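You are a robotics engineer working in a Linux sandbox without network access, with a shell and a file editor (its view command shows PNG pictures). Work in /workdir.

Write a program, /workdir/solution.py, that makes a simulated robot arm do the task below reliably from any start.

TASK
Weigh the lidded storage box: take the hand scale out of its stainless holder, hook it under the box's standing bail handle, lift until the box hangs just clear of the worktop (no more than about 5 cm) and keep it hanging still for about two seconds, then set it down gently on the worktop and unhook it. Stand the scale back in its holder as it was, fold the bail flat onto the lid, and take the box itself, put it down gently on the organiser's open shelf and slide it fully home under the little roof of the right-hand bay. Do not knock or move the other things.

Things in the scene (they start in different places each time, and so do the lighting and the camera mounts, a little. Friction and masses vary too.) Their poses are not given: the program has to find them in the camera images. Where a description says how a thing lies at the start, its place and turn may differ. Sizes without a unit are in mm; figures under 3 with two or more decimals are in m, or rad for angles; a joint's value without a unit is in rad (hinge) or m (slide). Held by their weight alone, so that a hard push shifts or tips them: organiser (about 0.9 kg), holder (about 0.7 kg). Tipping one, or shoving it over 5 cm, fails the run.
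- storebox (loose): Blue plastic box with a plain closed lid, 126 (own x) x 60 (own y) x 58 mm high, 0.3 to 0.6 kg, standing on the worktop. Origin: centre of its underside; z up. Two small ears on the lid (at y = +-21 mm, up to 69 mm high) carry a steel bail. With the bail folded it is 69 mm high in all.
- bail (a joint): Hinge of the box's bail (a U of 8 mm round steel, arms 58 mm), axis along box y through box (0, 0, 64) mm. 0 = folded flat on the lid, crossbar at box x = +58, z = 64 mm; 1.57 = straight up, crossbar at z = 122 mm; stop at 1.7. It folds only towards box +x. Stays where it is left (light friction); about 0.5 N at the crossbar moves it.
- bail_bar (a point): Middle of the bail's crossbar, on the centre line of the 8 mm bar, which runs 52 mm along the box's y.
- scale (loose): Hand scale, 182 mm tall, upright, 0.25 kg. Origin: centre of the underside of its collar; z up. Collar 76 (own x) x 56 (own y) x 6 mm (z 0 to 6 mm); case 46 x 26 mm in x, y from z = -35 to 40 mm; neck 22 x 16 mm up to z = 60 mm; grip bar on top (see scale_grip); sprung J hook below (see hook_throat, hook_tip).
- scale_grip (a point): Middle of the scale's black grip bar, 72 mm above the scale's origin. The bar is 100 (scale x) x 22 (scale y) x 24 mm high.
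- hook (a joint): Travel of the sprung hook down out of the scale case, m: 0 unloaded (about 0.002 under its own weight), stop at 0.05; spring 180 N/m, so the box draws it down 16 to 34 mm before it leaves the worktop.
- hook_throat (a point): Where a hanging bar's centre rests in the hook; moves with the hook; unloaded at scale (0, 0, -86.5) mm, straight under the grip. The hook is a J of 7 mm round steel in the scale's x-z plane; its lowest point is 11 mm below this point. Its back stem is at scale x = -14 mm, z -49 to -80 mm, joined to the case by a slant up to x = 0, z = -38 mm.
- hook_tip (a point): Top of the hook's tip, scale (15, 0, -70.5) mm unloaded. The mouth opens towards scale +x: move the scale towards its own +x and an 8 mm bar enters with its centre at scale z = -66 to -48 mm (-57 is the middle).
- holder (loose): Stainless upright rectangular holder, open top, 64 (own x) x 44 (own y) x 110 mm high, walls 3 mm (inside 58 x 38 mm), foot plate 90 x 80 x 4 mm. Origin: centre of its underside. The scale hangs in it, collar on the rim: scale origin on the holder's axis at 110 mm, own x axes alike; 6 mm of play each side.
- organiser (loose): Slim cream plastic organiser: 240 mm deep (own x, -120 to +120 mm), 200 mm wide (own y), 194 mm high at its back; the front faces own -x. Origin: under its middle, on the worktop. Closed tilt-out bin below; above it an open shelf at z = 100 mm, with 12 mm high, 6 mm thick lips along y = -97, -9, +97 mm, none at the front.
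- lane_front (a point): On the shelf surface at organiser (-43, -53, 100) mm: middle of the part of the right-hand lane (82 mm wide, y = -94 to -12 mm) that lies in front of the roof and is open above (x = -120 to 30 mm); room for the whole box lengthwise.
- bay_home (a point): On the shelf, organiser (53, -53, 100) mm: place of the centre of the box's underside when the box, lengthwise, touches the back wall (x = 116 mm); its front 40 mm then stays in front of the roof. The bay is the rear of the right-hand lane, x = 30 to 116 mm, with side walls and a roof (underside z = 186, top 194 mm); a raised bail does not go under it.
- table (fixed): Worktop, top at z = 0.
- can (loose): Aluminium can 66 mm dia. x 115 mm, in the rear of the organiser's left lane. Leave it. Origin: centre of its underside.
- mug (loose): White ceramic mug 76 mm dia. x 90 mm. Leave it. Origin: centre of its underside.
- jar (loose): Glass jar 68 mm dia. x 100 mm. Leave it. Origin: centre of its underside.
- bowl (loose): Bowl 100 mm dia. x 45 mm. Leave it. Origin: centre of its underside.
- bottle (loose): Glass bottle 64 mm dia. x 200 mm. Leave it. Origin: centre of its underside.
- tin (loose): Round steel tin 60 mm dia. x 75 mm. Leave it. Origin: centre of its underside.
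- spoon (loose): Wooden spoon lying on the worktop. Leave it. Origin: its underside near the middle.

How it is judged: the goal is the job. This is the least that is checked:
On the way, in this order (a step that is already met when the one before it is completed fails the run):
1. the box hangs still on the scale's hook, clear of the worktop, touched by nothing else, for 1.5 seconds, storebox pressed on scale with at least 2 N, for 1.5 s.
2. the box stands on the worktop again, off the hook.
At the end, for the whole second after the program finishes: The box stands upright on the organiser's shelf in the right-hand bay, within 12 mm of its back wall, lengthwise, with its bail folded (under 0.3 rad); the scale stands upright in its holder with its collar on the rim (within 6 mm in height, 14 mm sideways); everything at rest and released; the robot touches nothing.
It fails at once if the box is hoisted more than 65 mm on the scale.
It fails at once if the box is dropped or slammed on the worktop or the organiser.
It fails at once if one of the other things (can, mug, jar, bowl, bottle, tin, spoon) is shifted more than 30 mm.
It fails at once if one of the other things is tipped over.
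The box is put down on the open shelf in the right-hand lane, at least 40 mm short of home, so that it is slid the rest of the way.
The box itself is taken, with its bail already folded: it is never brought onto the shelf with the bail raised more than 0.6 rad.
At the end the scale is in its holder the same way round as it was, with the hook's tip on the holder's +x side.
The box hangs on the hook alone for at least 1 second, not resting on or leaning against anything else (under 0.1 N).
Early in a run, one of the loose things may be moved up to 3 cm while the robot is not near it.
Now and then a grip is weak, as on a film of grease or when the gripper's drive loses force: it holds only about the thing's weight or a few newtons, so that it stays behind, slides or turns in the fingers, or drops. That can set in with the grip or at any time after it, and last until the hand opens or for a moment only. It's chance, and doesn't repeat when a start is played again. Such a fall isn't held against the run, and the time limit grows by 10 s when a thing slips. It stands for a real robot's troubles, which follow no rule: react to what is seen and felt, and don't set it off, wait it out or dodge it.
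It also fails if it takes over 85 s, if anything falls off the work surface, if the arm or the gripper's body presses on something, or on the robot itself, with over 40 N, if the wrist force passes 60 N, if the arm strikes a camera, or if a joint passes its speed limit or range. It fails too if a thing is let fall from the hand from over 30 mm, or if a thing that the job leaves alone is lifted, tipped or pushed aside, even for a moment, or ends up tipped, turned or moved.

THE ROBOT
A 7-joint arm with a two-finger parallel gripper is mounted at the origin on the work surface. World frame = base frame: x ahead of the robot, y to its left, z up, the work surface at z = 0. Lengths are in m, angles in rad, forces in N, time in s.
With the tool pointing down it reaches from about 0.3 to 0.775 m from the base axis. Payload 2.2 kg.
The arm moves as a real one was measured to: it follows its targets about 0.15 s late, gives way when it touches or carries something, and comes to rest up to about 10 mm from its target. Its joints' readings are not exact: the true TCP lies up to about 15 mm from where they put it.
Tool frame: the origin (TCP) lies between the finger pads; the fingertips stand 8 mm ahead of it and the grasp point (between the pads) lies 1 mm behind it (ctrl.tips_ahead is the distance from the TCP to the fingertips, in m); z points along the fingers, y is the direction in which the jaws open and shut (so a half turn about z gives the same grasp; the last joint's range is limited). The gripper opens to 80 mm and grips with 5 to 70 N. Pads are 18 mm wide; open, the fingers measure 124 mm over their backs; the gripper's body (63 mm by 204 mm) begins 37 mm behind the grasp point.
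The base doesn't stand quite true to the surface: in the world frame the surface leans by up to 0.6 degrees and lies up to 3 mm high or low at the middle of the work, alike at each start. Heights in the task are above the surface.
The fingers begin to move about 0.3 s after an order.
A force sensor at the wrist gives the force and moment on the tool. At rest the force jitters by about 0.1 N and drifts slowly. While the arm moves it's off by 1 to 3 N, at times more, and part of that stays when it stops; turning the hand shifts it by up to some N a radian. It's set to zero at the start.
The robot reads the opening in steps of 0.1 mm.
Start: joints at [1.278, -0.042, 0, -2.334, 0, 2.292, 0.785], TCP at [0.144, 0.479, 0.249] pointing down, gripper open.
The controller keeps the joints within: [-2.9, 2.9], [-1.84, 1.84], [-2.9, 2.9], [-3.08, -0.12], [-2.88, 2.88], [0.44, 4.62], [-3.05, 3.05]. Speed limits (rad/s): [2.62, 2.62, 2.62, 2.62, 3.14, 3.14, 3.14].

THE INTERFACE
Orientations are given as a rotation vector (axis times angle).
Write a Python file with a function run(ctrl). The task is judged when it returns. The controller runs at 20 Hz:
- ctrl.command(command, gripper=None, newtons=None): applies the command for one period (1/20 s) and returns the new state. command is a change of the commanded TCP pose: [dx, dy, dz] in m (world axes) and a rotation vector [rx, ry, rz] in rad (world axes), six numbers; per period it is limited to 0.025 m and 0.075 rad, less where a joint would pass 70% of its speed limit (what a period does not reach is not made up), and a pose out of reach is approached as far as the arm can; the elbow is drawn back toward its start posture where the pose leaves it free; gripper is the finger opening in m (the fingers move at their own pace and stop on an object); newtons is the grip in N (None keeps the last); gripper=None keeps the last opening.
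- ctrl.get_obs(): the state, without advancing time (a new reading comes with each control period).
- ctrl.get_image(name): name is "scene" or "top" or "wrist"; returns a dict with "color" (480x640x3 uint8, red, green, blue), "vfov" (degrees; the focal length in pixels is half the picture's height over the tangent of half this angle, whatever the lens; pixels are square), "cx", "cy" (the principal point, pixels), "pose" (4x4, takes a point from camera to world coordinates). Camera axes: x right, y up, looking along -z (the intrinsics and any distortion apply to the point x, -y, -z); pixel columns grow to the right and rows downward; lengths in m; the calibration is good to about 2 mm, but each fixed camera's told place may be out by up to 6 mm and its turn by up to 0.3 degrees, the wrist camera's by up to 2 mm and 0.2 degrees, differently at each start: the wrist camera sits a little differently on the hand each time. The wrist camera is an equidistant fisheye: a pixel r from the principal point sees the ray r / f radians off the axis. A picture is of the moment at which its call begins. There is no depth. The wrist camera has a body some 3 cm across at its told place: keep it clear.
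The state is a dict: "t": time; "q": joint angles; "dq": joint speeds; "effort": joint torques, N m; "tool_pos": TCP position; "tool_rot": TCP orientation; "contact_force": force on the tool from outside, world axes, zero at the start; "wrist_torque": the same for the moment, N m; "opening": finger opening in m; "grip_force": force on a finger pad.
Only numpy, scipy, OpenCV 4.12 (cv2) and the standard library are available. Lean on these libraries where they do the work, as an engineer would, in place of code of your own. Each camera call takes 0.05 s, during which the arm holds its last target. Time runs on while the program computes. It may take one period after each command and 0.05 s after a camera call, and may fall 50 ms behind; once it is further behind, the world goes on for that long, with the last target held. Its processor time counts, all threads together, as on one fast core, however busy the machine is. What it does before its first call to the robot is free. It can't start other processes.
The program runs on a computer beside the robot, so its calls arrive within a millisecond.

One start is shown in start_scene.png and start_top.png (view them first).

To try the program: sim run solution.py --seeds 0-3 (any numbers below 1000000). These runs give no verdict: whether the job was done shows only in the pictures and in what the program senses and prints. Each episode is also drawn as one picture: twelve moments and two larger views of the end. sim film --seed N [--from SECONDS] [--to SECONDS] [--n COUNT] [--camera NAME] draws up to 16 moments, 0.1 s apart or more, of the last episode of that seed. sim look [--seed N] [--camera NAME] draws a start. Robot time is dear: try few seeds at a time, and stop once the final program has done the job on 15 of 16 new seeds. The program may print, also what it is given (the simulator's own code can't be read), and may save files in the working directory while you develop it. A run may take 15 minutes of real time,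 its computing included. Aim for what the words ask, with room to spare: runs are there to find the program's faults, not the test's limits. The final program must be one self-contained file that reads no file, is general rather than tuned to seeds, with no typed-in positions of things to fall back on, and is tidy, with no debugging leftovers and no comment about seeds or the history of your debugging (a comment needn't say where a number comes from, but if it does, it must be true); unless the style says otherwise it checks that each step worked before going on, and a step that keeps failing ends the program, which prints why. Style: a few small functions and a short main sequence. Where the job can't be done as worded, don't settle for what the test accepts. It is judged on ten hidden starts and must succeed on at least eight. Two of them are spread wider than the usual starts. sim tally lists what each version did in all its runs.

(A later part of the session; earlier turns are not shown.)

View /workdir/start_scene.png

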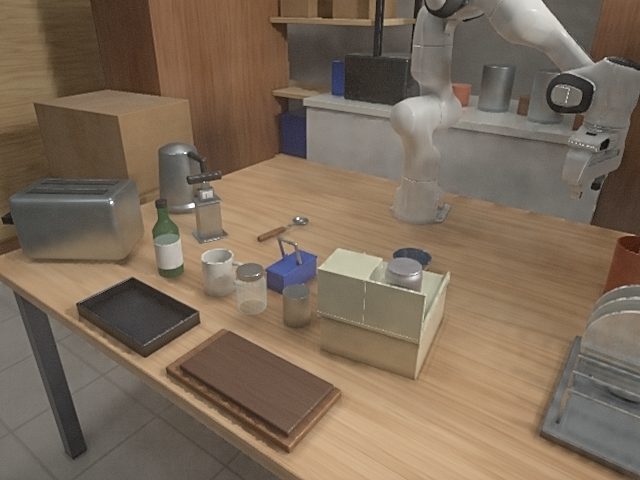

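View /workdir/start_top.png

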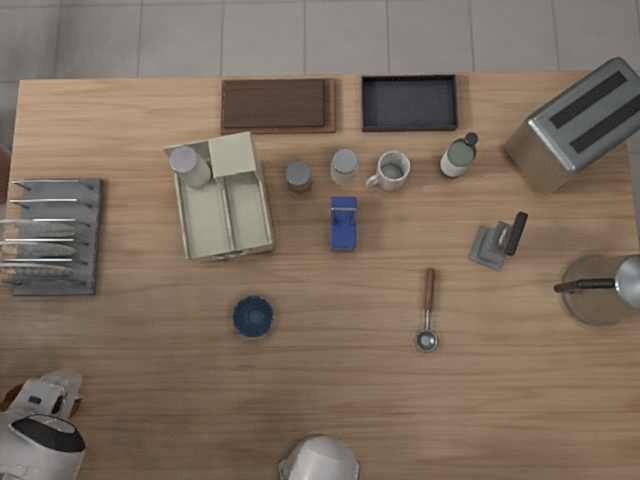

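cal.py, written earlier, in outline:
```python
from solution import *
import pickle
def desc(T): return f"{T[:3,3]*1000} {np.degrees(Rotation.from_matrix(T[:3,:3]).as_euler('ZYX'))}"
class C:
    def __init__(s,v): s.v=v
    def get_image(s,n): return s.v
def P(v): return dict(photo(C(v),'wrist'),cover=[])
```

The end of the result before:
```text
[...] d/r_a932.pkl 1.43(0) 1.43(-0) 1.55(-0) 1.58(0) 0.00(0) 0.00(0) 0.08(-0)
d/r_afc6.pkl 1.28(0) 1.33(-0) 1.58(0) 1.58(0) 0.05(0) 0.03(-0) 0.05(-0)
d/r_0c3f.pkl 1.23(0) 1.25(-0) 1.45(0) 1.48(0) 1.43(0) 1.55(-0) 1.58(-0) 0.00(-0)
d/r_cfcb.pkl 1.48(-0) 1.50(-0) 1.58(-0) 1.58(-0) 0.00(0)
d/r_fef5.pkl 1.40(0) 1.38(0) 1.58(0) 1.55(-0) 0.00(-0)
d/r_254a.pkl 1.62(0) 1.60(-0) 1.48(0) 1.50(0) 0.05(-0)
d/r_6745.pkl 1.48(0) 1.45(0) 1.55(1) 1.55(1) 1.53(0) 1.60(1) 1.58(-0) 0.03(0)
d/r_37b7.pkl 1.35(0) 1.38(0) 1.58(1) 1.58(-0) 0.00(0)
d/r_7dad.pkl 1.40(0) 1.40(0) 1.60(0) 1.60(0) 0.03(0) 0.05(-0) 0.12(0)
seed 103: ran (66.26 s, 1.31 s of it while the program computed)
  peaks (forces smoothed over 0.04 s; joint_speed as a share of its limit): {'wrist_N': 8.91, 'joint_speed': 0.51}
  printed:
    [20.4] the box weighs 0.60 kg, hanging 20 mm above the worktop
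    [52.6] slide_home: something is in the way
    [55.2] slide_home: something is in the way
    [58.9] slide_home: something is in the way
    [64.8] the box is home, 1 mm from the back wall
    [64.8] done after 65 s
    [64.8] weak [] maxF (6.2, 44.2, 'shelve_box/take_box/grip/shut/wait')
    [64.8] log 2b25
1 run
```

```bash
cd /workdir && cat lg.py; python3 lg.py 2b25 50.5 64 2 | cut -c1-200; cat > u4.py <<'E'
from cal import *
L=pickle.load(open('d/r_703d.pkl','rb')); x=[x for x in L['fits'] if x['id']==5][0]
w=P(L['im'][5]); w['cover']=[(c[0],SCALE) for c in x['cover']]; T=level(x['T'])
print(best_match(w,THE_BOX,T,10,.3,3)[0]); s,B=best_match(w,THE_BOX,T@at(60,0,0),40,.3,3); print(s,place_in(T,B))
g=np.mgrid[250:-200:-1,150:-150:-1]; pts=apply(T,np.dstack([g[0],g[1],55+0*g[0]])*MM)
m=colour_map(w,'blue',pts); im=np.zeros((480,300,3),np.uint8); im[:450]=(m*255)[...,None]
cv2.imwrite('m.png',np.hstack([ov(w,T,BOX,1,(0,0,640,480)),im]))
E
python3 u4.py
```

View /workdir/m.png

```text
import sys,pickle,numpy as np
from solution import *
np.set_printoptions(precision=1,suppress=True,linewidth=200,floatmode='fixed')
L=pickle.load(open(f'd/r_{sys.argv[1]}.pkl','rb')); t0,t1,n=float(sys.argv[2]),float(sys.argv[3]),int(sys.argv[4])
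for o in [o for o in L['obs'] if t0<=o['t']<=t1][::n]:
    P=pose_of(o['tool_pos'],o['tool_rot']); d=difference(P,o['goal'])
    print(f"{o['t']:.2f}",o['tool_pos']*1e3,'e',d[:3]*1e3,np.degrees(d[3:]),'trim',o['trim'][:3]*1e3,'F',o['contact_force'],f"{o['opening']*1e3:.1f} {o['grip_force']:.0f}",o['who'])
50.54 [452.7 293.5 204.5] e [22.9  3.8  4.6] [-0.1 -0.3 -0.3] trim [ 0.3 -0.3  5.0] F [-0.4  1.5 -0.6] 78.0 0 slide_home/move/reach
50.64 [437.6 290.8 201.3] e [27.3  5.1  1.4] [-0.2  0.1  0.0] trim [ 0.3 -0.3  4.9] F [-0.7 -0.1 -1.8] 75.8 0 slide_home/move/reach
50.74 [419.3 287.2 200.1] e [27.5  5.1  0.2] [-0.3  0.2  0.2] trim [ 0.3 -0.2  4.9] F [ 1.8  2.0 -0.7] 67.2 0 slide_home/move/reach
50.84 [400.2 283.1 201.1] e [22.3  3.9  1.2] [-0.4  0.1  0.3] trim [ 0.3 -0.2  4.9] F [-0.4  1.4 -0.7] 57.4 0 slide_home/move/reach
50.94 [383.8 279.6 202.9] e [11.4  1.4  3.0] [-0.4 -0.0  0.3] trim [ 0.4 -0.2  4.8] F [-1.1  0.9 -1.8] 47.4 0 slide_home/move/reach
51.04 [374.2 277.6 204.4] e [ 1.7 -0.5  8.2] [-0.5 -0.1  0.3] trim [ 0.4 -0.1  4.5] F [-1.1  0.1 -0.3] 37.4 0 slide_home/move/reach
51.14 [371.9 277.6 202.2] e [-0.5 -0.6 15.0] [-0.5 -0.1  0.3] trim [0.5 0.0 3.7] F [ 0.4 -0.1  0.1] 27.4 0 slide_home/move/reach
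51.24 [371.3 277.4 195.1] e [-1.1 -0.7 19.1] [-0.3 -0.2  0.3] trim [0.6 0.1 3.3] F [-0.0 -1.1 -0.2] 21.0 0 slide_home/move/reach
51.34 [370.9 277.4 184.2] e [-1.5 -0.7 18.7] [-0.1 -0.1  0.2] trim [0.7 0.1 3.2] F [-0.0  0.6  1.4] 20.1 0 slide_home/move/reach
51.44 [371.0 277.3 172.3] e [-1.4 -0.8 13.4] [-0.0  0.1  0.1] trim [0.7 0.2 3.0] F [ 0.4 -0.8 -0.6] 20.0 0 slide_home/move/reach
51.54 [371.3 277.3 162.5] e [-1.1 -0.9  4.7] [-0.0  0.3 -0.0] trim [0.9 0.3 2.9] F [ 0.6 -0.0 -1.2] 20.0 0 slide_home/settle
51.64 [371.3 277.1 157.6] e [-1.1 -1.1 -0.3] [-0.1  0.5 -0.1] trim [1.1 0.5 2.9] F [ 0.3  0.6 -0.8] 20.0 0 slide_home/settle
51.74 [371.4 277.4 157.0] e [-1.2 -0.8 -0.9] [-0.0  0.4 -0.1] trim [1.4 0.7 3.0] F [0.2 0.3 0.2] 20.0 0 slide_home/move/reach
51.84 [371.6 278.0 157.3] e [-3.0 -0.5 -0.6] [ 0.1  0.3 -0.1] trim [1.6 0.8 3.2] F [-0.5  0.4 -0.3] 20.0 0 slide_home/move/reach
51.94 [373.0 278.6 158.3] e [-5.1 -0.7  0.5] [ 0.1  0.2 -0.1] trim [1.8 0.8 3.3] F [-0.6  0.4 -1.0] 20.0 0 slide_home/move/reach
52.04 [376.8 279.3 160.5] e [-6.2 -1.0  2.6] [ 0.4 -0.1 -0.3] trim [1.8 0.8 3.2] F [-0.0  0.2 -1.0] 20.0 0 slide_home/move/reach
52.14 [382.0 280.4 161.8] e [-7.2 -1.2  3.9] [ 0.5 -0.4 -0.5] trim [1.7 0.7 2.7] F [-0.9  0.1  0.0] 20.0 0 slide_home/move/reach
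52.24 [387.2 281.5 161.5] e [-9.1 -1.4  3.6] [ 0.5 -0.3 -0.4] trim [1.5 0.7 2.2] F [-6.9 -2.0  5.4] 20.0 4 slide_home/move/reach
52.34 [389.5 282.5 161.5] e [2.6 0.8 0.4] [-0.1  0.2 -0.1] trim [1.5 0.6 1.9] F [-6.0 -2.2  1.3] 20.0 3 slide_home/move/reach/reach
52.44 [390.9 282.9 160.9] e [10.7  2.8  1.3] [-0.0  0.3 -0.2] trim [2.2 0.6 1.2] F [0.6 0.3 0.1] 20.0 0 slide_home/move/reach/reach
52.54 [386.0 282.4 158.2] e [12.4  4.0  0.1] [ 0.0  0.3 -0.2] trim [2.4 0.6 1.1] F [ 1.1  0.2 -0.5] 20.0 0 slide_home/move/reach/reach
52.64 [379.4 281.8 155.8] e [ 7.0  3.6 -3.6] [-0.1  0.3  0.0] trim [2.2 0.4 1.4] F [-0.5  0.4 -1.0] 20.0 0 slide_home/rise/move/reach
52.74 [376.3 281.9 156.3] e [  3.8   3.7 -12.4] [-0.1  0.2  0.2] trim [ 1.7 -0.1  2.0] F [-0.7  0.2 -1.7] 20.0 0 slide_home/rise/move/reach
52.84 [377.0 281.4 162.4] e [  4.5   3.3 -20.0] [-0.0 -0.0  0.2] trim [ 1.3 -0.5  2.1] F [-0.7  0.1 -1.1] 20.0 0 slide_home/rise/move/reach
52.94 [377.6 279.6 173.7] e [  5.1   1.4 -20.9] [-0.1 -0.1 -0.0] trim [ 1.0 -0.7  2.2] F [ 1.4 -0.7 -0.8] 20.0 0 slide_home/rise/move/reach
53.04 [378.0 278.8 188.1] e [  5.6   0.7 -11.8] [-0.1 -0.4 -0.1] trim [ 0.8 -0.7  2.3] F [ 0.8 -1.3  0.7] 20.0 0 slide_home/rise/move/reach
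53.14 [377.6 278.7 199.0] e [ 5.1  0.6 -0.9] [-0.0 -0.7 -0.0] trim [ 0.2 -0.8  2.3] F [-0.0 -0.6  0.4] 20.0 0 slide_home/move/reach
53.24 [376.8 279.0 203.0] e [4.4 0.9 3.1] [ 0.0 -0.8  0.1] trim [-0.9 -0.9  1.9] F [-0.5 -0.4  0.2] 20.0 0 slide_home/move/reach
53.34 [375.6 278.7 202.2] e [3.2 0.5 6.0] [-0.1 -0.7  0.1] trim [-1.9 -1.1  1.1] F [-0.3  0.4 -0.1] 20.0 0 slide_home/move/reach
53.44 [372.9 277.0 198.4] e [ 0.4 -1.2 11.2] [-0.3 -0.2  0.1] trim [-2.4 -1.2  0.8] F [-0.0 -0.1 -0.7] 20.0 0 slide_home/move/reach
53.54 [371.0 276.2 191.3] e [-1.4 -2.0 15.3] [-0.4 -0.0  0.1] trim [-2.4 -1.0  0.8] F [-0.2 -0.1  0.3] 20.0 0 slide_home/move/reach
53.64 [370.0 276.5 181.2] e [-2.4 -1.6 15.6] [-0.3  0.1  0.2] trim [-2.3 -0.9  0.8] F [-1.6  0.2 -1.4] 20.0 0 slide_home/move/reach
53.74 [369.4 277.2 169.7] e [-3.0 -1.0 10.8] [-0.3  0.2  0.2] trim [-2.1 -0.8  0.8] F [-0.5  1.1 -1.0] 20.0 0 slide_home/move/reach
53.84 [369.5 277.3 160.1] e [-2.9 -0.8  2.2] [-0.3  0.4  0.2] trim [-1.8 -0.7  1.0] F [ 0.3  0.7 -0.2] 20.0 0 slide_home/settle
53.94 [369.7 276.9 155.2] e [-2.7 -1.3 -2.7] [-0.4  0.5  0.1] trim [-1.3 -0.6  1.4] F [-0.1  0.0 -1.1] 20.0 0 slide_home/settle
54.04 [370.4 276.8 154.9] e [-2.0 -1.3 -3.0] [-0.3  0.5  0.1] trim [-0.7 -0.3  2.1] F [-0.0  0.5 -0.9] 20.0 0 slide_home/settle
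54.14 [371.3 277.2 155.4] e [-1.1 -1.0 -2.5] [-0.2  0.3  0.1] trim [-0.2  0.0  2.8] F [ 0.3  0.4 -0.8] 20.0 0 slide_home/settle
54.24 [372.1 277.7 156.1] e [-1.3 -0.6 -1.8] [-0.1  0.2  0.1] trim [-0.0  0.2  3.4] F [ 0.3 -0.2 -0.9] 20.0 0 slide_home/move/reach
54.34 [373.4 278.3 157.2] e [-2.7 -0.6 -0.7] [-0.0  0.0  0.0] trim [0.0 0.3 3.8] F [-0.1  0.1 -1.1] 20.0 0 slide_home/move/reach
54.44 [376.4 278.8 159.3] e [-4.0 -0.9  1.4] [ 0.2 -0.2 -0.1] trim [-0.2  0.3  3.8] F [-0.6 -0.0 -0.6] 20.0 0 slide_home/move/reach
54.54 [380.3 279.5 161.2] e [-5.6 -1.4  3.3] [ 0.3 -0.5 -0.2] trim [-0.5  0.2  3.5] F [-0.8  0.3 -1.3] 20.0 0 slide_home/move/reach
54.64 [384.8 280.5 161.7] e [-7.8 -1.7  3.8] [ 0.4 -0.5 -0.2] trim [-0.8  0.2  3.0] F [-0.6 -0.3  0.0] 20.0 0 slide_home/move/reach
54.74 [390.5 282.0 161.3] e [-9.7 -1.7  3.4] [ 0.4 -0.5 -0.2] trim [-0.9  0.2  2.6] F [-0.0 -0.8 -0.5] 20.0 0 slide_home/move/reach
54.84 [394.2 282.8 160.9] e [-14.1  -2.5   3.0] [-0.0  0.0 -0.2] trim [-1.0  0.2  2.3] F [-5.5 -1.9  0.3] 20.0 3 slide_home/move/reach
54.94 [399.0 284.2 160.8] e [9.1 2.3 0.6] [-0.1  0.2 -0.0] trim [-0.5  0.2  1.9] F [-4.1 -1.1  3.8] 20.0 3 slide_home/move/reach/reach
55.04 [396.3 283.4 159.1] e [15.3  3.4  0.0] [-0.2  0.3 -0.0] trim [-0.0  0.2  1.6] F [1.1 0.5 0.2] 20.0 0 slide_home/move/reach/reach
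55.14 [388.8 282.0 156.2] e [15.2  3.6 -1.8] [-0.2  0.3  0.1] trim [-0.2  0.2  1.7] F [-0.9  0.0 -0.9] 20.0 0 slide_home/move/reach/reach
55.24 [380.7 280.6 155.0] e [ 8.3  2.4 -4.4] [-0.3  0.3  0.3] trim [-0.5  0.1  2.1] F [-0.3  0.4 -0.7] 20.0 0 slide_home/rise/move/reach
55.34 [377.1 280.5 156.8] e [  4.7   2.4 -12.0] [-0.2  0.2  0.4] trim [-1.1 -0.2  2.6] F [-1.1  0.2 -1.7] 20.0 0 slide_home/rise/move/reach
55.44 [377.1 280.8 163.2] e [  4.7   2.7 -19.1] [-0.1 -0.0  0.4] trim [-1.6 -0.4  2.7] F [-0.6 -0.1 -0.5] 20.0 0 slide_home/rise/move/reach
55.54 [376.7 280.3 174.2] e [  4.3   2.1 -20.3] [-0.1 -0.1  0.3] trim [-1.8 -0.6  2.8] F [-0.1  0.4 -1.5] 20.0 0 slide_home/rise/move/reach
55.64 [376.7 280.1 188.2] e [  4.3   2.0 -11.7] [-0.0 -0.2  0.3] trim [-2.0 -0.7  2.8] F [ 0.2 -0.0  0.9] 20.0 0 slide_home/rise/move/reach
55.74 [376.5 279.9 198.9] e [ 4.1  1.7 -1.0] [ 0.2 -0.5  0.3] trim [-2.4 -0.9  2.8] F [-0.1  0.0 -0.1] 20.0 0 slide_home/move/reach
55.84 [376.2 279.7 202.9] e [3.7 1.5 3.0] [ 0.2 -0.6  0.2] trim [-3.3 -1.2  2.4] F [-0.2 -0.0  0.5] 20.0 0 slide_home/move/reach
55.94 [375.3 279.0 202.2] e [2.8 0.9 6.0] [ 0.2 -0.4  0.2] trim [-4.2 -1.6  1.7] F [ 0.5  0.4 -0.1] 20.0 0 slide_home/move/reach
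56.04 [372.7 277.2 198.5] e [ 0.2 -0.9 11.2] [-0.1 -0.0  0.1] trim [-4.6 -1.7  1.3] F [ 0.2  0.5 -0.1] 20.0 0 slide_home/move/reach
56.14 [371.0 276.2 191.4] e [-1.4 -1.9 15.4] [-0.2  0.2  0.1] trim [-4.6 -1.6  1.4] F [-0.8  0.9 -0.8] 20.0 0 slide_home/move/reach
56.24 [370.2 276.3 181.2] e [-2.3 -1.9 15.7] [-0.2  0.2  0.1] trim [-4.5 -1.4  1.4] F [-0.4 -0.9 -0.6] 20.0 0 slide_home/move/reach
56.34 [369.7 276.8 169.7] e [-2.7 -1.4 10.9] [-0.2  0.3  0.1] trim [-4.4 -1.3  1.4] F [ 0.2 -0.3 -1.4] 20.0 0 slide_home/move/reach
56.44 [369.7 277.1 160.1] e [-2.7 -1.0  2.2] [-0.2  0.5  0.1] trim [-4.1 -1.2  1.5] F [ 0.4  0.3 -1.5] 20.0 0 slide_home/settle
56.54 [369.6 277.1 155.2] e [-2.9 -1.0 -2.6] [-0.3  0.6  0.1] trim [-3.6 -1.0  2.0] F [ 0.1 -0.1 -0.4] 20.0 0 slide_home/settle
56.64 [370.0 277.5 154.9] e [-2.4 -0.7 -2.9] [-0.2  0.5  0.1] trim [-2.9 -0.8  2.7] F [ 0.4 -0.2 -0.1] 20.0 0 slide_home/settle
56.74 [370.7 278.0 155.4] e [-1.7 -0.1 -2.5] [-0.1  0.4  0.1] trim [-2.4 -0.7  3.4] F [-0.1  0.0 -0.5] 20.0 0 slide_home/settle
56.84 [371.5 278.4 156.1] e [-1.2  0.2 -1.8] [-0.0  0.2  0.0] trim [-2.0 -0.7  3.9] F [-0.2 -0.2 -0.6] 20.0 0 slide_home/move/reach
56.94 [372.4 278.6 157.0] e [-2.1 -0.0 -0.9] [ 0.0  0.1 -0.0] trim [-1.8 -0.7  4.3] F [-0.2 -0.1 -0.1] 20.0 0 slide_home/move/reach
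57.04 [374.7 278.9 158.5] e [-3.4 -0.4  0.6] [ 0.2 -0.1 -0.2] trim [-1.9 -0.8  4.4] F [ 0.4 -0.7 -0.8] 20.0 0 slide_home/move/reach
57.14 [378.2 279.3 160.6] e [-4.8 -0.9  2.7] [ 0.4 -0.3 -0.4] trim [-2.1 -0.9  4.2] F [-0.7 -0.4 -0.6] 20.0 0 slide_home/move/reach
57.24 [382.2 280.2 161.7] e [-7.0 -1.3  3.8] [ 0.5 -0.5 -0.5] trim [-2.4 -1.0  3.8] F [-0.1 -0.3 -0.8] 20.0 0 slide_home/move/reach
57.34 [387.2 281.6 161.6] e [-9.2 -1.4  3.7] [ 0.5 -0.5 -0.5] trim [-2.6 -1.0  3.3] F [-0.2  0.5 -0.5] 20.0 0 slide_home/move/reach
57.44 [393.5 283.3 160.9] e [-10.7  -1.2   3.0] [ 0.4 -0.4 -0.4] trim [-2.7 -1.1  2.9] F [-1.1  0.1  0.0] 20.0 0 slide_home/move/reach
57.54 [400.3 285.0 160.1] e [-12.3  -1.2   2.2] [ 0.3 -0.2 -0.3] trim [-2.8 -1.2  2.7] F [-6.3 -1.5  5.0] 20.0 4 slide_home/move/reach
57.64 [404.4 286.2 160.2] e [-16.8  -1.8   2.3] [-0.1  0.2 -0.3] trim [-2.7 -1.3  2.5] F [-4.8 -2.1  0.3] 20.0 2 slide_home/move/reach
57.74 [411.4 287.7 160.2] e [-18.6  -2.0   2.3] [-0.2  0.3 -0.2] trim [-2.3 -1.4  2.3] F [-3.7 -1.0  1.6] 20.0 2 slide_home/move/reach
57.84 [420.2 289.4 160.3] e [-18.3  -2.1   2.4] [-0.2  0.2 -0.2] trim [-1.9 -1.4  2.2] F [-5.8 -0.1  0.7] 20.0 3 slide_home/move/reach
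57.94 [429.5 290.9 160.4] e [-17.2  -2.2   2.5] [-0.2  0.2 -0.1] trim [-1.5 -1.4  2.0] F [-5.6 -1.1  2.0] 20.0 3 slide_home/move/reach
58.04 [438.4 292.2 160.4] e [-15.7  -2.4   2.6] [-0.2  0.2 -0.1] trim [-1.2 -1.5  1.8] F [-5.9  0.2  3.1] 20.0 3 slide_home/move/reach
58.14 [446.7 293.4 160.5] e [-14.1  -2.5   2.6] [-0.2  0.2 -0.1] trim [-0.8 -1.4  1.5] F [-6.3  0.0  3.0] 20.0 3 slide_home/move/reach
58.24 [453.9 294.6 160.6] e [-12.5  -2.5   2.7] [-0.2  0.2 -0.1] trim [-0.4 -1.4  1.3] F [-6.8 -0.8  4.0] 20.0 3 slide_home/move/reach
58.34 [460.0 295.6 160.6] e [4.3 0.8 0.1] [ 0.0 -0.0  0.0] trim [ 0.0 -1.3  0.9] F [-7.0 -0.5  3.6] 20.0 3 slide_home/move/reach/reach
58.44 [461.6 295.6 160.0] e [15.9  2.8 -0.2] [-0.0  0.0 -0.0] trim [ 0.6 -1.2  0.5] F [0.7 0.5 0.2] 20.0 0 slide_home/move/reach/reach
58.54 [455.9 292.9 156.7] e [26.7  3.3 -3.0] [-0.1  0.1  0.0] trim [ 0.6 -1.1  0.5] F [ 0.9  0.4 -0.7] 20.0 0 slide_home/move/reach/reach
58.64 [443.3 289.7 153.9] e [33.4  4.1 -5.2] [-0.0  0.1  0.1] trim [ 0.5 -1.1  0.7] F [ 0.8  0.6 -2.0] 20.0 0 slide_home/move/reach/reach
58.74 [424.9 287.2 153.4] e [33.3  5.3 -5.1] [0.0 0.0 0.1] trim [ 0.3 -1.1  0.8] F [ 1.7 -1.2 -2.2] 20.0 0 slide_home/move/reach/reach
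58.84 [404.8 284.5 154.6] e [27.0  5.3 -3.5] [0.1 0.0 0.2] trim [ 0.2 -1.1  0.9] F [-1.4  1.2 -0.8] 20.0 0 slide_home/move/reach/reach
58.94 [388.1 281.4 155.9] e [15.6  3.2 -1.9] [0.1 0.0 0.2] trim [ 0.1 -1.1  1.0] F [-0.3 -0.7 -0.8] 20.0 0 slide_home/move/reach/reach
59.04 [378.6 279.2 157.1] e [ 6.2  1.1 -6.1] [0.0 0.1 0.3] trim [-0.3 -1.2  1.2] F [-0.5  0.1 -0.6] 20.0 0 slide_home/rise/move/reach
59.14 [377.6 279.6 160.1] e [  5.2   1.5 -15.3] [ 0.1 -0.0  0.3] trim [-0.9 -1.3  1.3] F [-0.2  0.6 -0.3] 20.0 0 slide_home/rise/move/reach
59.24 [377.6 279.6 166.8] e [  5.2   1.4 -22.2] [ 0.1 -0.0  0.3] trim [-1.2 -1.4  1.3] F [ 0.5  0.7 -0.8] 20.0 0 slide_home/rise/move/reach
59.34 [378.2 280.0 178.9] e [  5.7   1.8 -19.5] [ 0.1 -0.0  0.3] trim [-1.5 -1.4  1.4] F [-0.6 -0.1 -1.6] 20.0 0 slide_home/rise/move/reach
59.44 [378.5 280.2 192.0] e [ 6.1  2.0 -7.9] [ 0.2 -0.2  0.2] trim [-1.8 -1.6  1.6] F [-0.9  1.4  0.1] 20.0 0 slide_home/move/reach
59.54 [378.2 279.9 199.6] e [ 5.8  1.7 -0.2] [ 0.4 -0.4  0.2] trim [-2.8 -1.9  1.9] F [-0.2 -0.5  0.5] 20.0 0 slide_home/move/reach
59.64 [377.5 279.4 201.3] e [5.1 1.2 2.4] [ 0.3 -0.4  0.1] trim [-4.2 -2.3  1.7] F [-0.0 -0.2 -0.5] 20.0 0 slide_home/move/reach
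59.74 [375.6 278.3 199.4] e [3.2 0.1 7.2] [ 0.1 -0.1  0.1] trim [-5.3 -2.5  1.4] F [ 0.7 -0.1 -0.3] 20.0 0 slide_home/move/reach
59.84 [372.5 276.5 194.5] e [ 0.1 -1.6 12.7] [-0.1  0.2  0.0] trim [-5.6 -2.5  1.5] F [-0.4 -0.6 -0.4] 20.0 0 slide_home/move/reach
59.94 [370.9 276.0 186.3] e [-1.5 -2.1 15.8] [-0.1  0.2 -0.0] trim [-5.6 -2.3  1.6] F [-0.6 -0.5 -0.2] 20.0 0 slide_home/move/reach
60.04 [370.3 275.9 175.5] e [-2.1 -2.2 14.0] [-0.1  0.3 -0.0] trim [-5.5 -2.2  1.6] F [-0.5 -0.4 -0.5] 20.0 0 slide_home/move/reach
60.14 [370.3 276.0 164.5] e [-2.1 -2.1  6.6] [-0.2  0.4 -0.1] trim [-5.3 -2.1  1.7] F [-0.8 -0.3 -1.5] 20.0 0 slide_home/move/reach
60.24 [370.4 276.1 156.9] e [-2.1 -2.0 -1.0] [-0.3  0.6 -0.1] trim [-5.0 -1.8  1.9] F [ 0.3  0.4 -1.3] 20.0 0 slide_home/settle
60.34 [370.4 276.2 154.6] e [-2.0 -1.9 -3.3] [-0.3  0.6 -0.1] trim [-4.6 -1.3  2.5] F [ 0.2 -0.3 -1.3] 20.0 0 slide_home/settle
60.44 [371.0 276.9 155.0] e [-1.4 -1.3 -2.9] [-0.2  0.4 -0.0] trim [-4.1 -0.9  3.3] F [ 0.1 -0.2 -0.8] 20.0 0 slide_home/settle
60.54 [371.7 277.6 155.7] e [-1.0 -0.6 -2.2] [-0.1  0.3 -0.0] trim [-3.8 -0.6  4.0] F [ 0.1  0.4 -0.7] 20.0 0 slide_home/move/reach
60.64 [372.4 278.3 156.6] e [-2.1 -0.3 -1.3] [-0.0  0.2 -0.0] trim [-3.7 -0.5  4.4] F [-0.2  0.2 -0.8] 20.0 0 slide_home/move/reach
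60.74 [374.1 279.5 158.1] e [-4.0  0.3  0.2] [ 0.1 -0.0 -0.0] trim [-3.7 -0.6  4.7] F [-0.2 -0.3 -1.3] 20.0 0 slide_home/move/reach
60.84 [376.8 281.2 160.3] e [-6.3  1.0  2.4] [ 0.3 -0.3 -0.0] trim [-3.8 -0.9  4.5] F [-0.1  0.4 -0.4] 20.0 0 slide_home/move/reach
60.94 [380.6 282.4 161.6] e [-8.5  0.9  3.7] [ 0.5 -0.5 -0.2] trim [-3.9 -1.3  4.1] F [-0.6  0.6 -0.4] 20.0 0 slide_home/move/reach
61.04 [385.9 283.5 161.6] e [-10.5   0.5   3.7] [ 0.5 -0.5 -0.3] trim [-3.9 -1.6  3.6] F [-0.9  0.8 -1.0] 20.0 0 slide_home/move/reach
61.14 [392.6 284.6 160.9] e [-11.6   0.1   3.0] [ 0.4 -0.4 -0.3] trim [-3.8 -1.8  3.3] F [ 1.0 -0.8 -0.8] 20.0 0 slide_home/move/reach
61.24 [400.5 285.9 160.1] e [-12.1  -0.3   2.2] [ 0.3 -0.4 -0.3] trim [-3.8 -2.0  3.0] F [-0.3  0.3 -0.6] 20.0 0 slide_home/move/reach
61.34 [409.1 287.1 159.5] e [-12.1  -0.9   1.6] [ 0.2 -0.3 -0.3] trim [-3.9 -2.2  2.9] F [ 1.2  0.0 -0.8] 20.0 0 slide_home/move/reach
61.44 [418.1 288.2 159.1] e [-11.9  -1.5   1.2] [ 0.2 -0.3 -0.3] trim [-3.9 -2.3  2.8] F [ 0.2 -0.0 -0.8] 20.0 0 slide_home/move/reach
61.54 [427.1 289.4 159.0] e [-11.4  -2.1   1.1] [ 0.1 -0.3 -0.4] trim [-4.0 -2.4  2.7] F [-1.1  0.5 -1.8] 20.0 0 slide_home/move/reach
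61.64 [435.8 290.7 158.9] e [-10.9  -2.3   1.0] [ 0.1 -0.2 -0.3] trim [-4.1 -2.4  2.6] F [ 0.1 -0.1 -1.2] 20.0 0 slide_home/move/reach
61.74 [443.9 292.3 158.8] e [-10.2  -2.3   0.9] [ 0.0 -0.2 -0.3] trim [-4.3 -2.4  2.5] F [ 0.0 -0.4 -1.3] 20.0 0 slide_home/move/reach
61.84 [451.6 293.8 158.6] e [-9.3 -2.2  0.8] [ 0.0 -0.2 -0.3] trim [-4.4 -2.4  2.4] F [-0.7  0.5 -0.1] 20.0 0 slide_home/move/reach
61.94 [458.5 295.0 158.5] e [-8.0 -2.0  0.6] [ 0.0 -0.3 -0.2] trim [-4.5 -2.4  2.4] F [-0.4 -0.4 -0.6] 20.0 0 slide_home/move/reach
62.04 [463.3 295.8 158.3] e [-7.4 -2.1  0.5] [-0.1 -0.1 -0.1] trim [-4.6 -2.4  2.3] F [-6.5 -1.4  4.5] 20.0 4 slide_home/move/reach
62.14 [464.7 296.2 158.4] e [-8.7 -2.3  0.6] [-0.3  0.2 -0.1] trim [-4.4 -2.3  2.2] F [-5.8 -1.8  2.2] 20.0 3 slide_home/move/reach
62.24 [466.9 296.5 158.5] e [-7.5 -2.2  0.6] [-0.3  0.2 -0.0] trim [-3.5 -2.0  2.1] F [-4.9 -0.6  1.6] 20.0 3 slide_home/move/reach
62.34 [468.9 296.7 158.5] e [-7.4 -2.3  0.6] [-0.3  0.1  0.0] trim [-3.5 -2.0  2.1] F [-4.6 -1.3  0.8] 20.0 2 slide_home/feel
62.44 [470.8 297.0 158.5] e [-7.5 -2.4  0.6] [-0.3  0.1  0.0] trim [-3.5 -2.0  2.1] F [-5.1 -0.7  0.7] 20.0 2 slide_home/feel
62.54 [472.8 297.4 158.5] e [-7.4 -2.4  0.7] [-0.3  0.1  0.1] trim [-3.5 -2.0  2.1] F [-4.6 -0.7  0.6] 20.0 2 slide_home/feel
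62.64 [474.8 297.8 158.6] e [-7.4 -2.4  0.7] [-0.3  0.1  0.1] trim [-3.5 -2.0  2.1] F [-4.8 -0.7  0.3] 20.0 2 slide_home/feel
62.74 [476.8 298.2 158.6] e [-7.4 -2.5  0.7] [-0.3  0.1  0.1] trim [-3.5 -2.0  2.1] F [-5.1 -0.8  0.6] 20.0 2 slide_home/feel
62.84 [478.8 298.6 158.6] e [-7.4 -2.5  0.7] [-0.3  0.1  0.1] trim [-3.5 -2.0  2.1] F [-4.5 -0.7  0.7] 20.0 2 slide_home/feel
62.94 [480.7 298.9 158.6] e [-7.4 -2.5  0.8] [-0.3  0.1  0.1] trim [-3.5 -2.0  2.1] F [-5.2 -0.8  0.7] 20.0 2 slide_home/feel
63.04 [482.7 299.3 158.7] e [-7.4 -2.5  0.8] [-0.3  0.1  0.1] trim [-3.5 -2.0  2.1] F [-4.7 -0.9  1.1] 20.0 2 slide_home/feel
63.14 [484.6 299.6 158.7] e [-7.4 -2.6  0.8] [-0.3  0.1  0.0] trim [-3.5 -2.0  2.1] F [-4.7 -0.5  0.9] 20.0 2 slide_home/feel
63.24 [485.0 299.6 158.7] e [-9.0 -3.0  0.9] [-0.4  0.4  0.1] trim [-3.5 -2.0  2.1] F [-7.6 -1.6  1.6] 20.0 4 slide_home/feel
63.34 [485.0 299.6 158.8] e [-4.5 -2.1 -0.2] [-0.5  0.5  0.1] trim [-2.0 -1.4  1.9] F [-8.3 -1.8  1.7] 20.0 4 slide_home/move/reach
63.44 [484.8 299.5 158.7] e [ 5.0 -0.2 -2.7] [-0.5  0.5  0.1] trim [-0.5 -0.9  1.7] F [-3.8  0.2  0.8] 20.0 2 slide_home/move/reach
63.54 [484.1 299.3 158.7] e [14.1  1.6 -5.1] [-0.3  0.1  0.1] trim [ 0.0 -0.7  1.7] F [ 0.6  0.4 -1.0] 20.0 0 slide_home/move/reach
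63.64 [479.9 297.9 159.3] e [14.3  1.1 -5.6] [-0.1 -0.1  0.2] trim [-0.0 -0.6  1.9] F [-0.5 -0.2 -1.3] 20.0 0 slide_home/move/reach
63.74 [474.5 297.7 161.5] e [ 9.7  1.0 -9.0] [-0.0 -0.1  0.3] trim [-0.7 -0.5  2.3] F [-0.9  0.0 -1.1] 20.0 0 slide_home/look_from/move/reach
63.84 [472.6 299.4 166.5] e [  9.8   3.0 -18.7] [ 0.1 -0.3  0.4] trim [-1.7 -0.7  2.6] F [ 0.1 -0.4 -1.6] 20.0 0 slide_home/look_from/move/reach
63.94 [470.6 299.9 176.7] e [ 10.6   4.1 -29.6] [ 0.1 -0.2  0.4] trim [-2.1 -0.8  2.6] F [ 0.7 -0.0 -1.8] 20.0 0 slide_home/look_from/move/reach
0.7761974
0.79439217 [94.  1.  0.]
```

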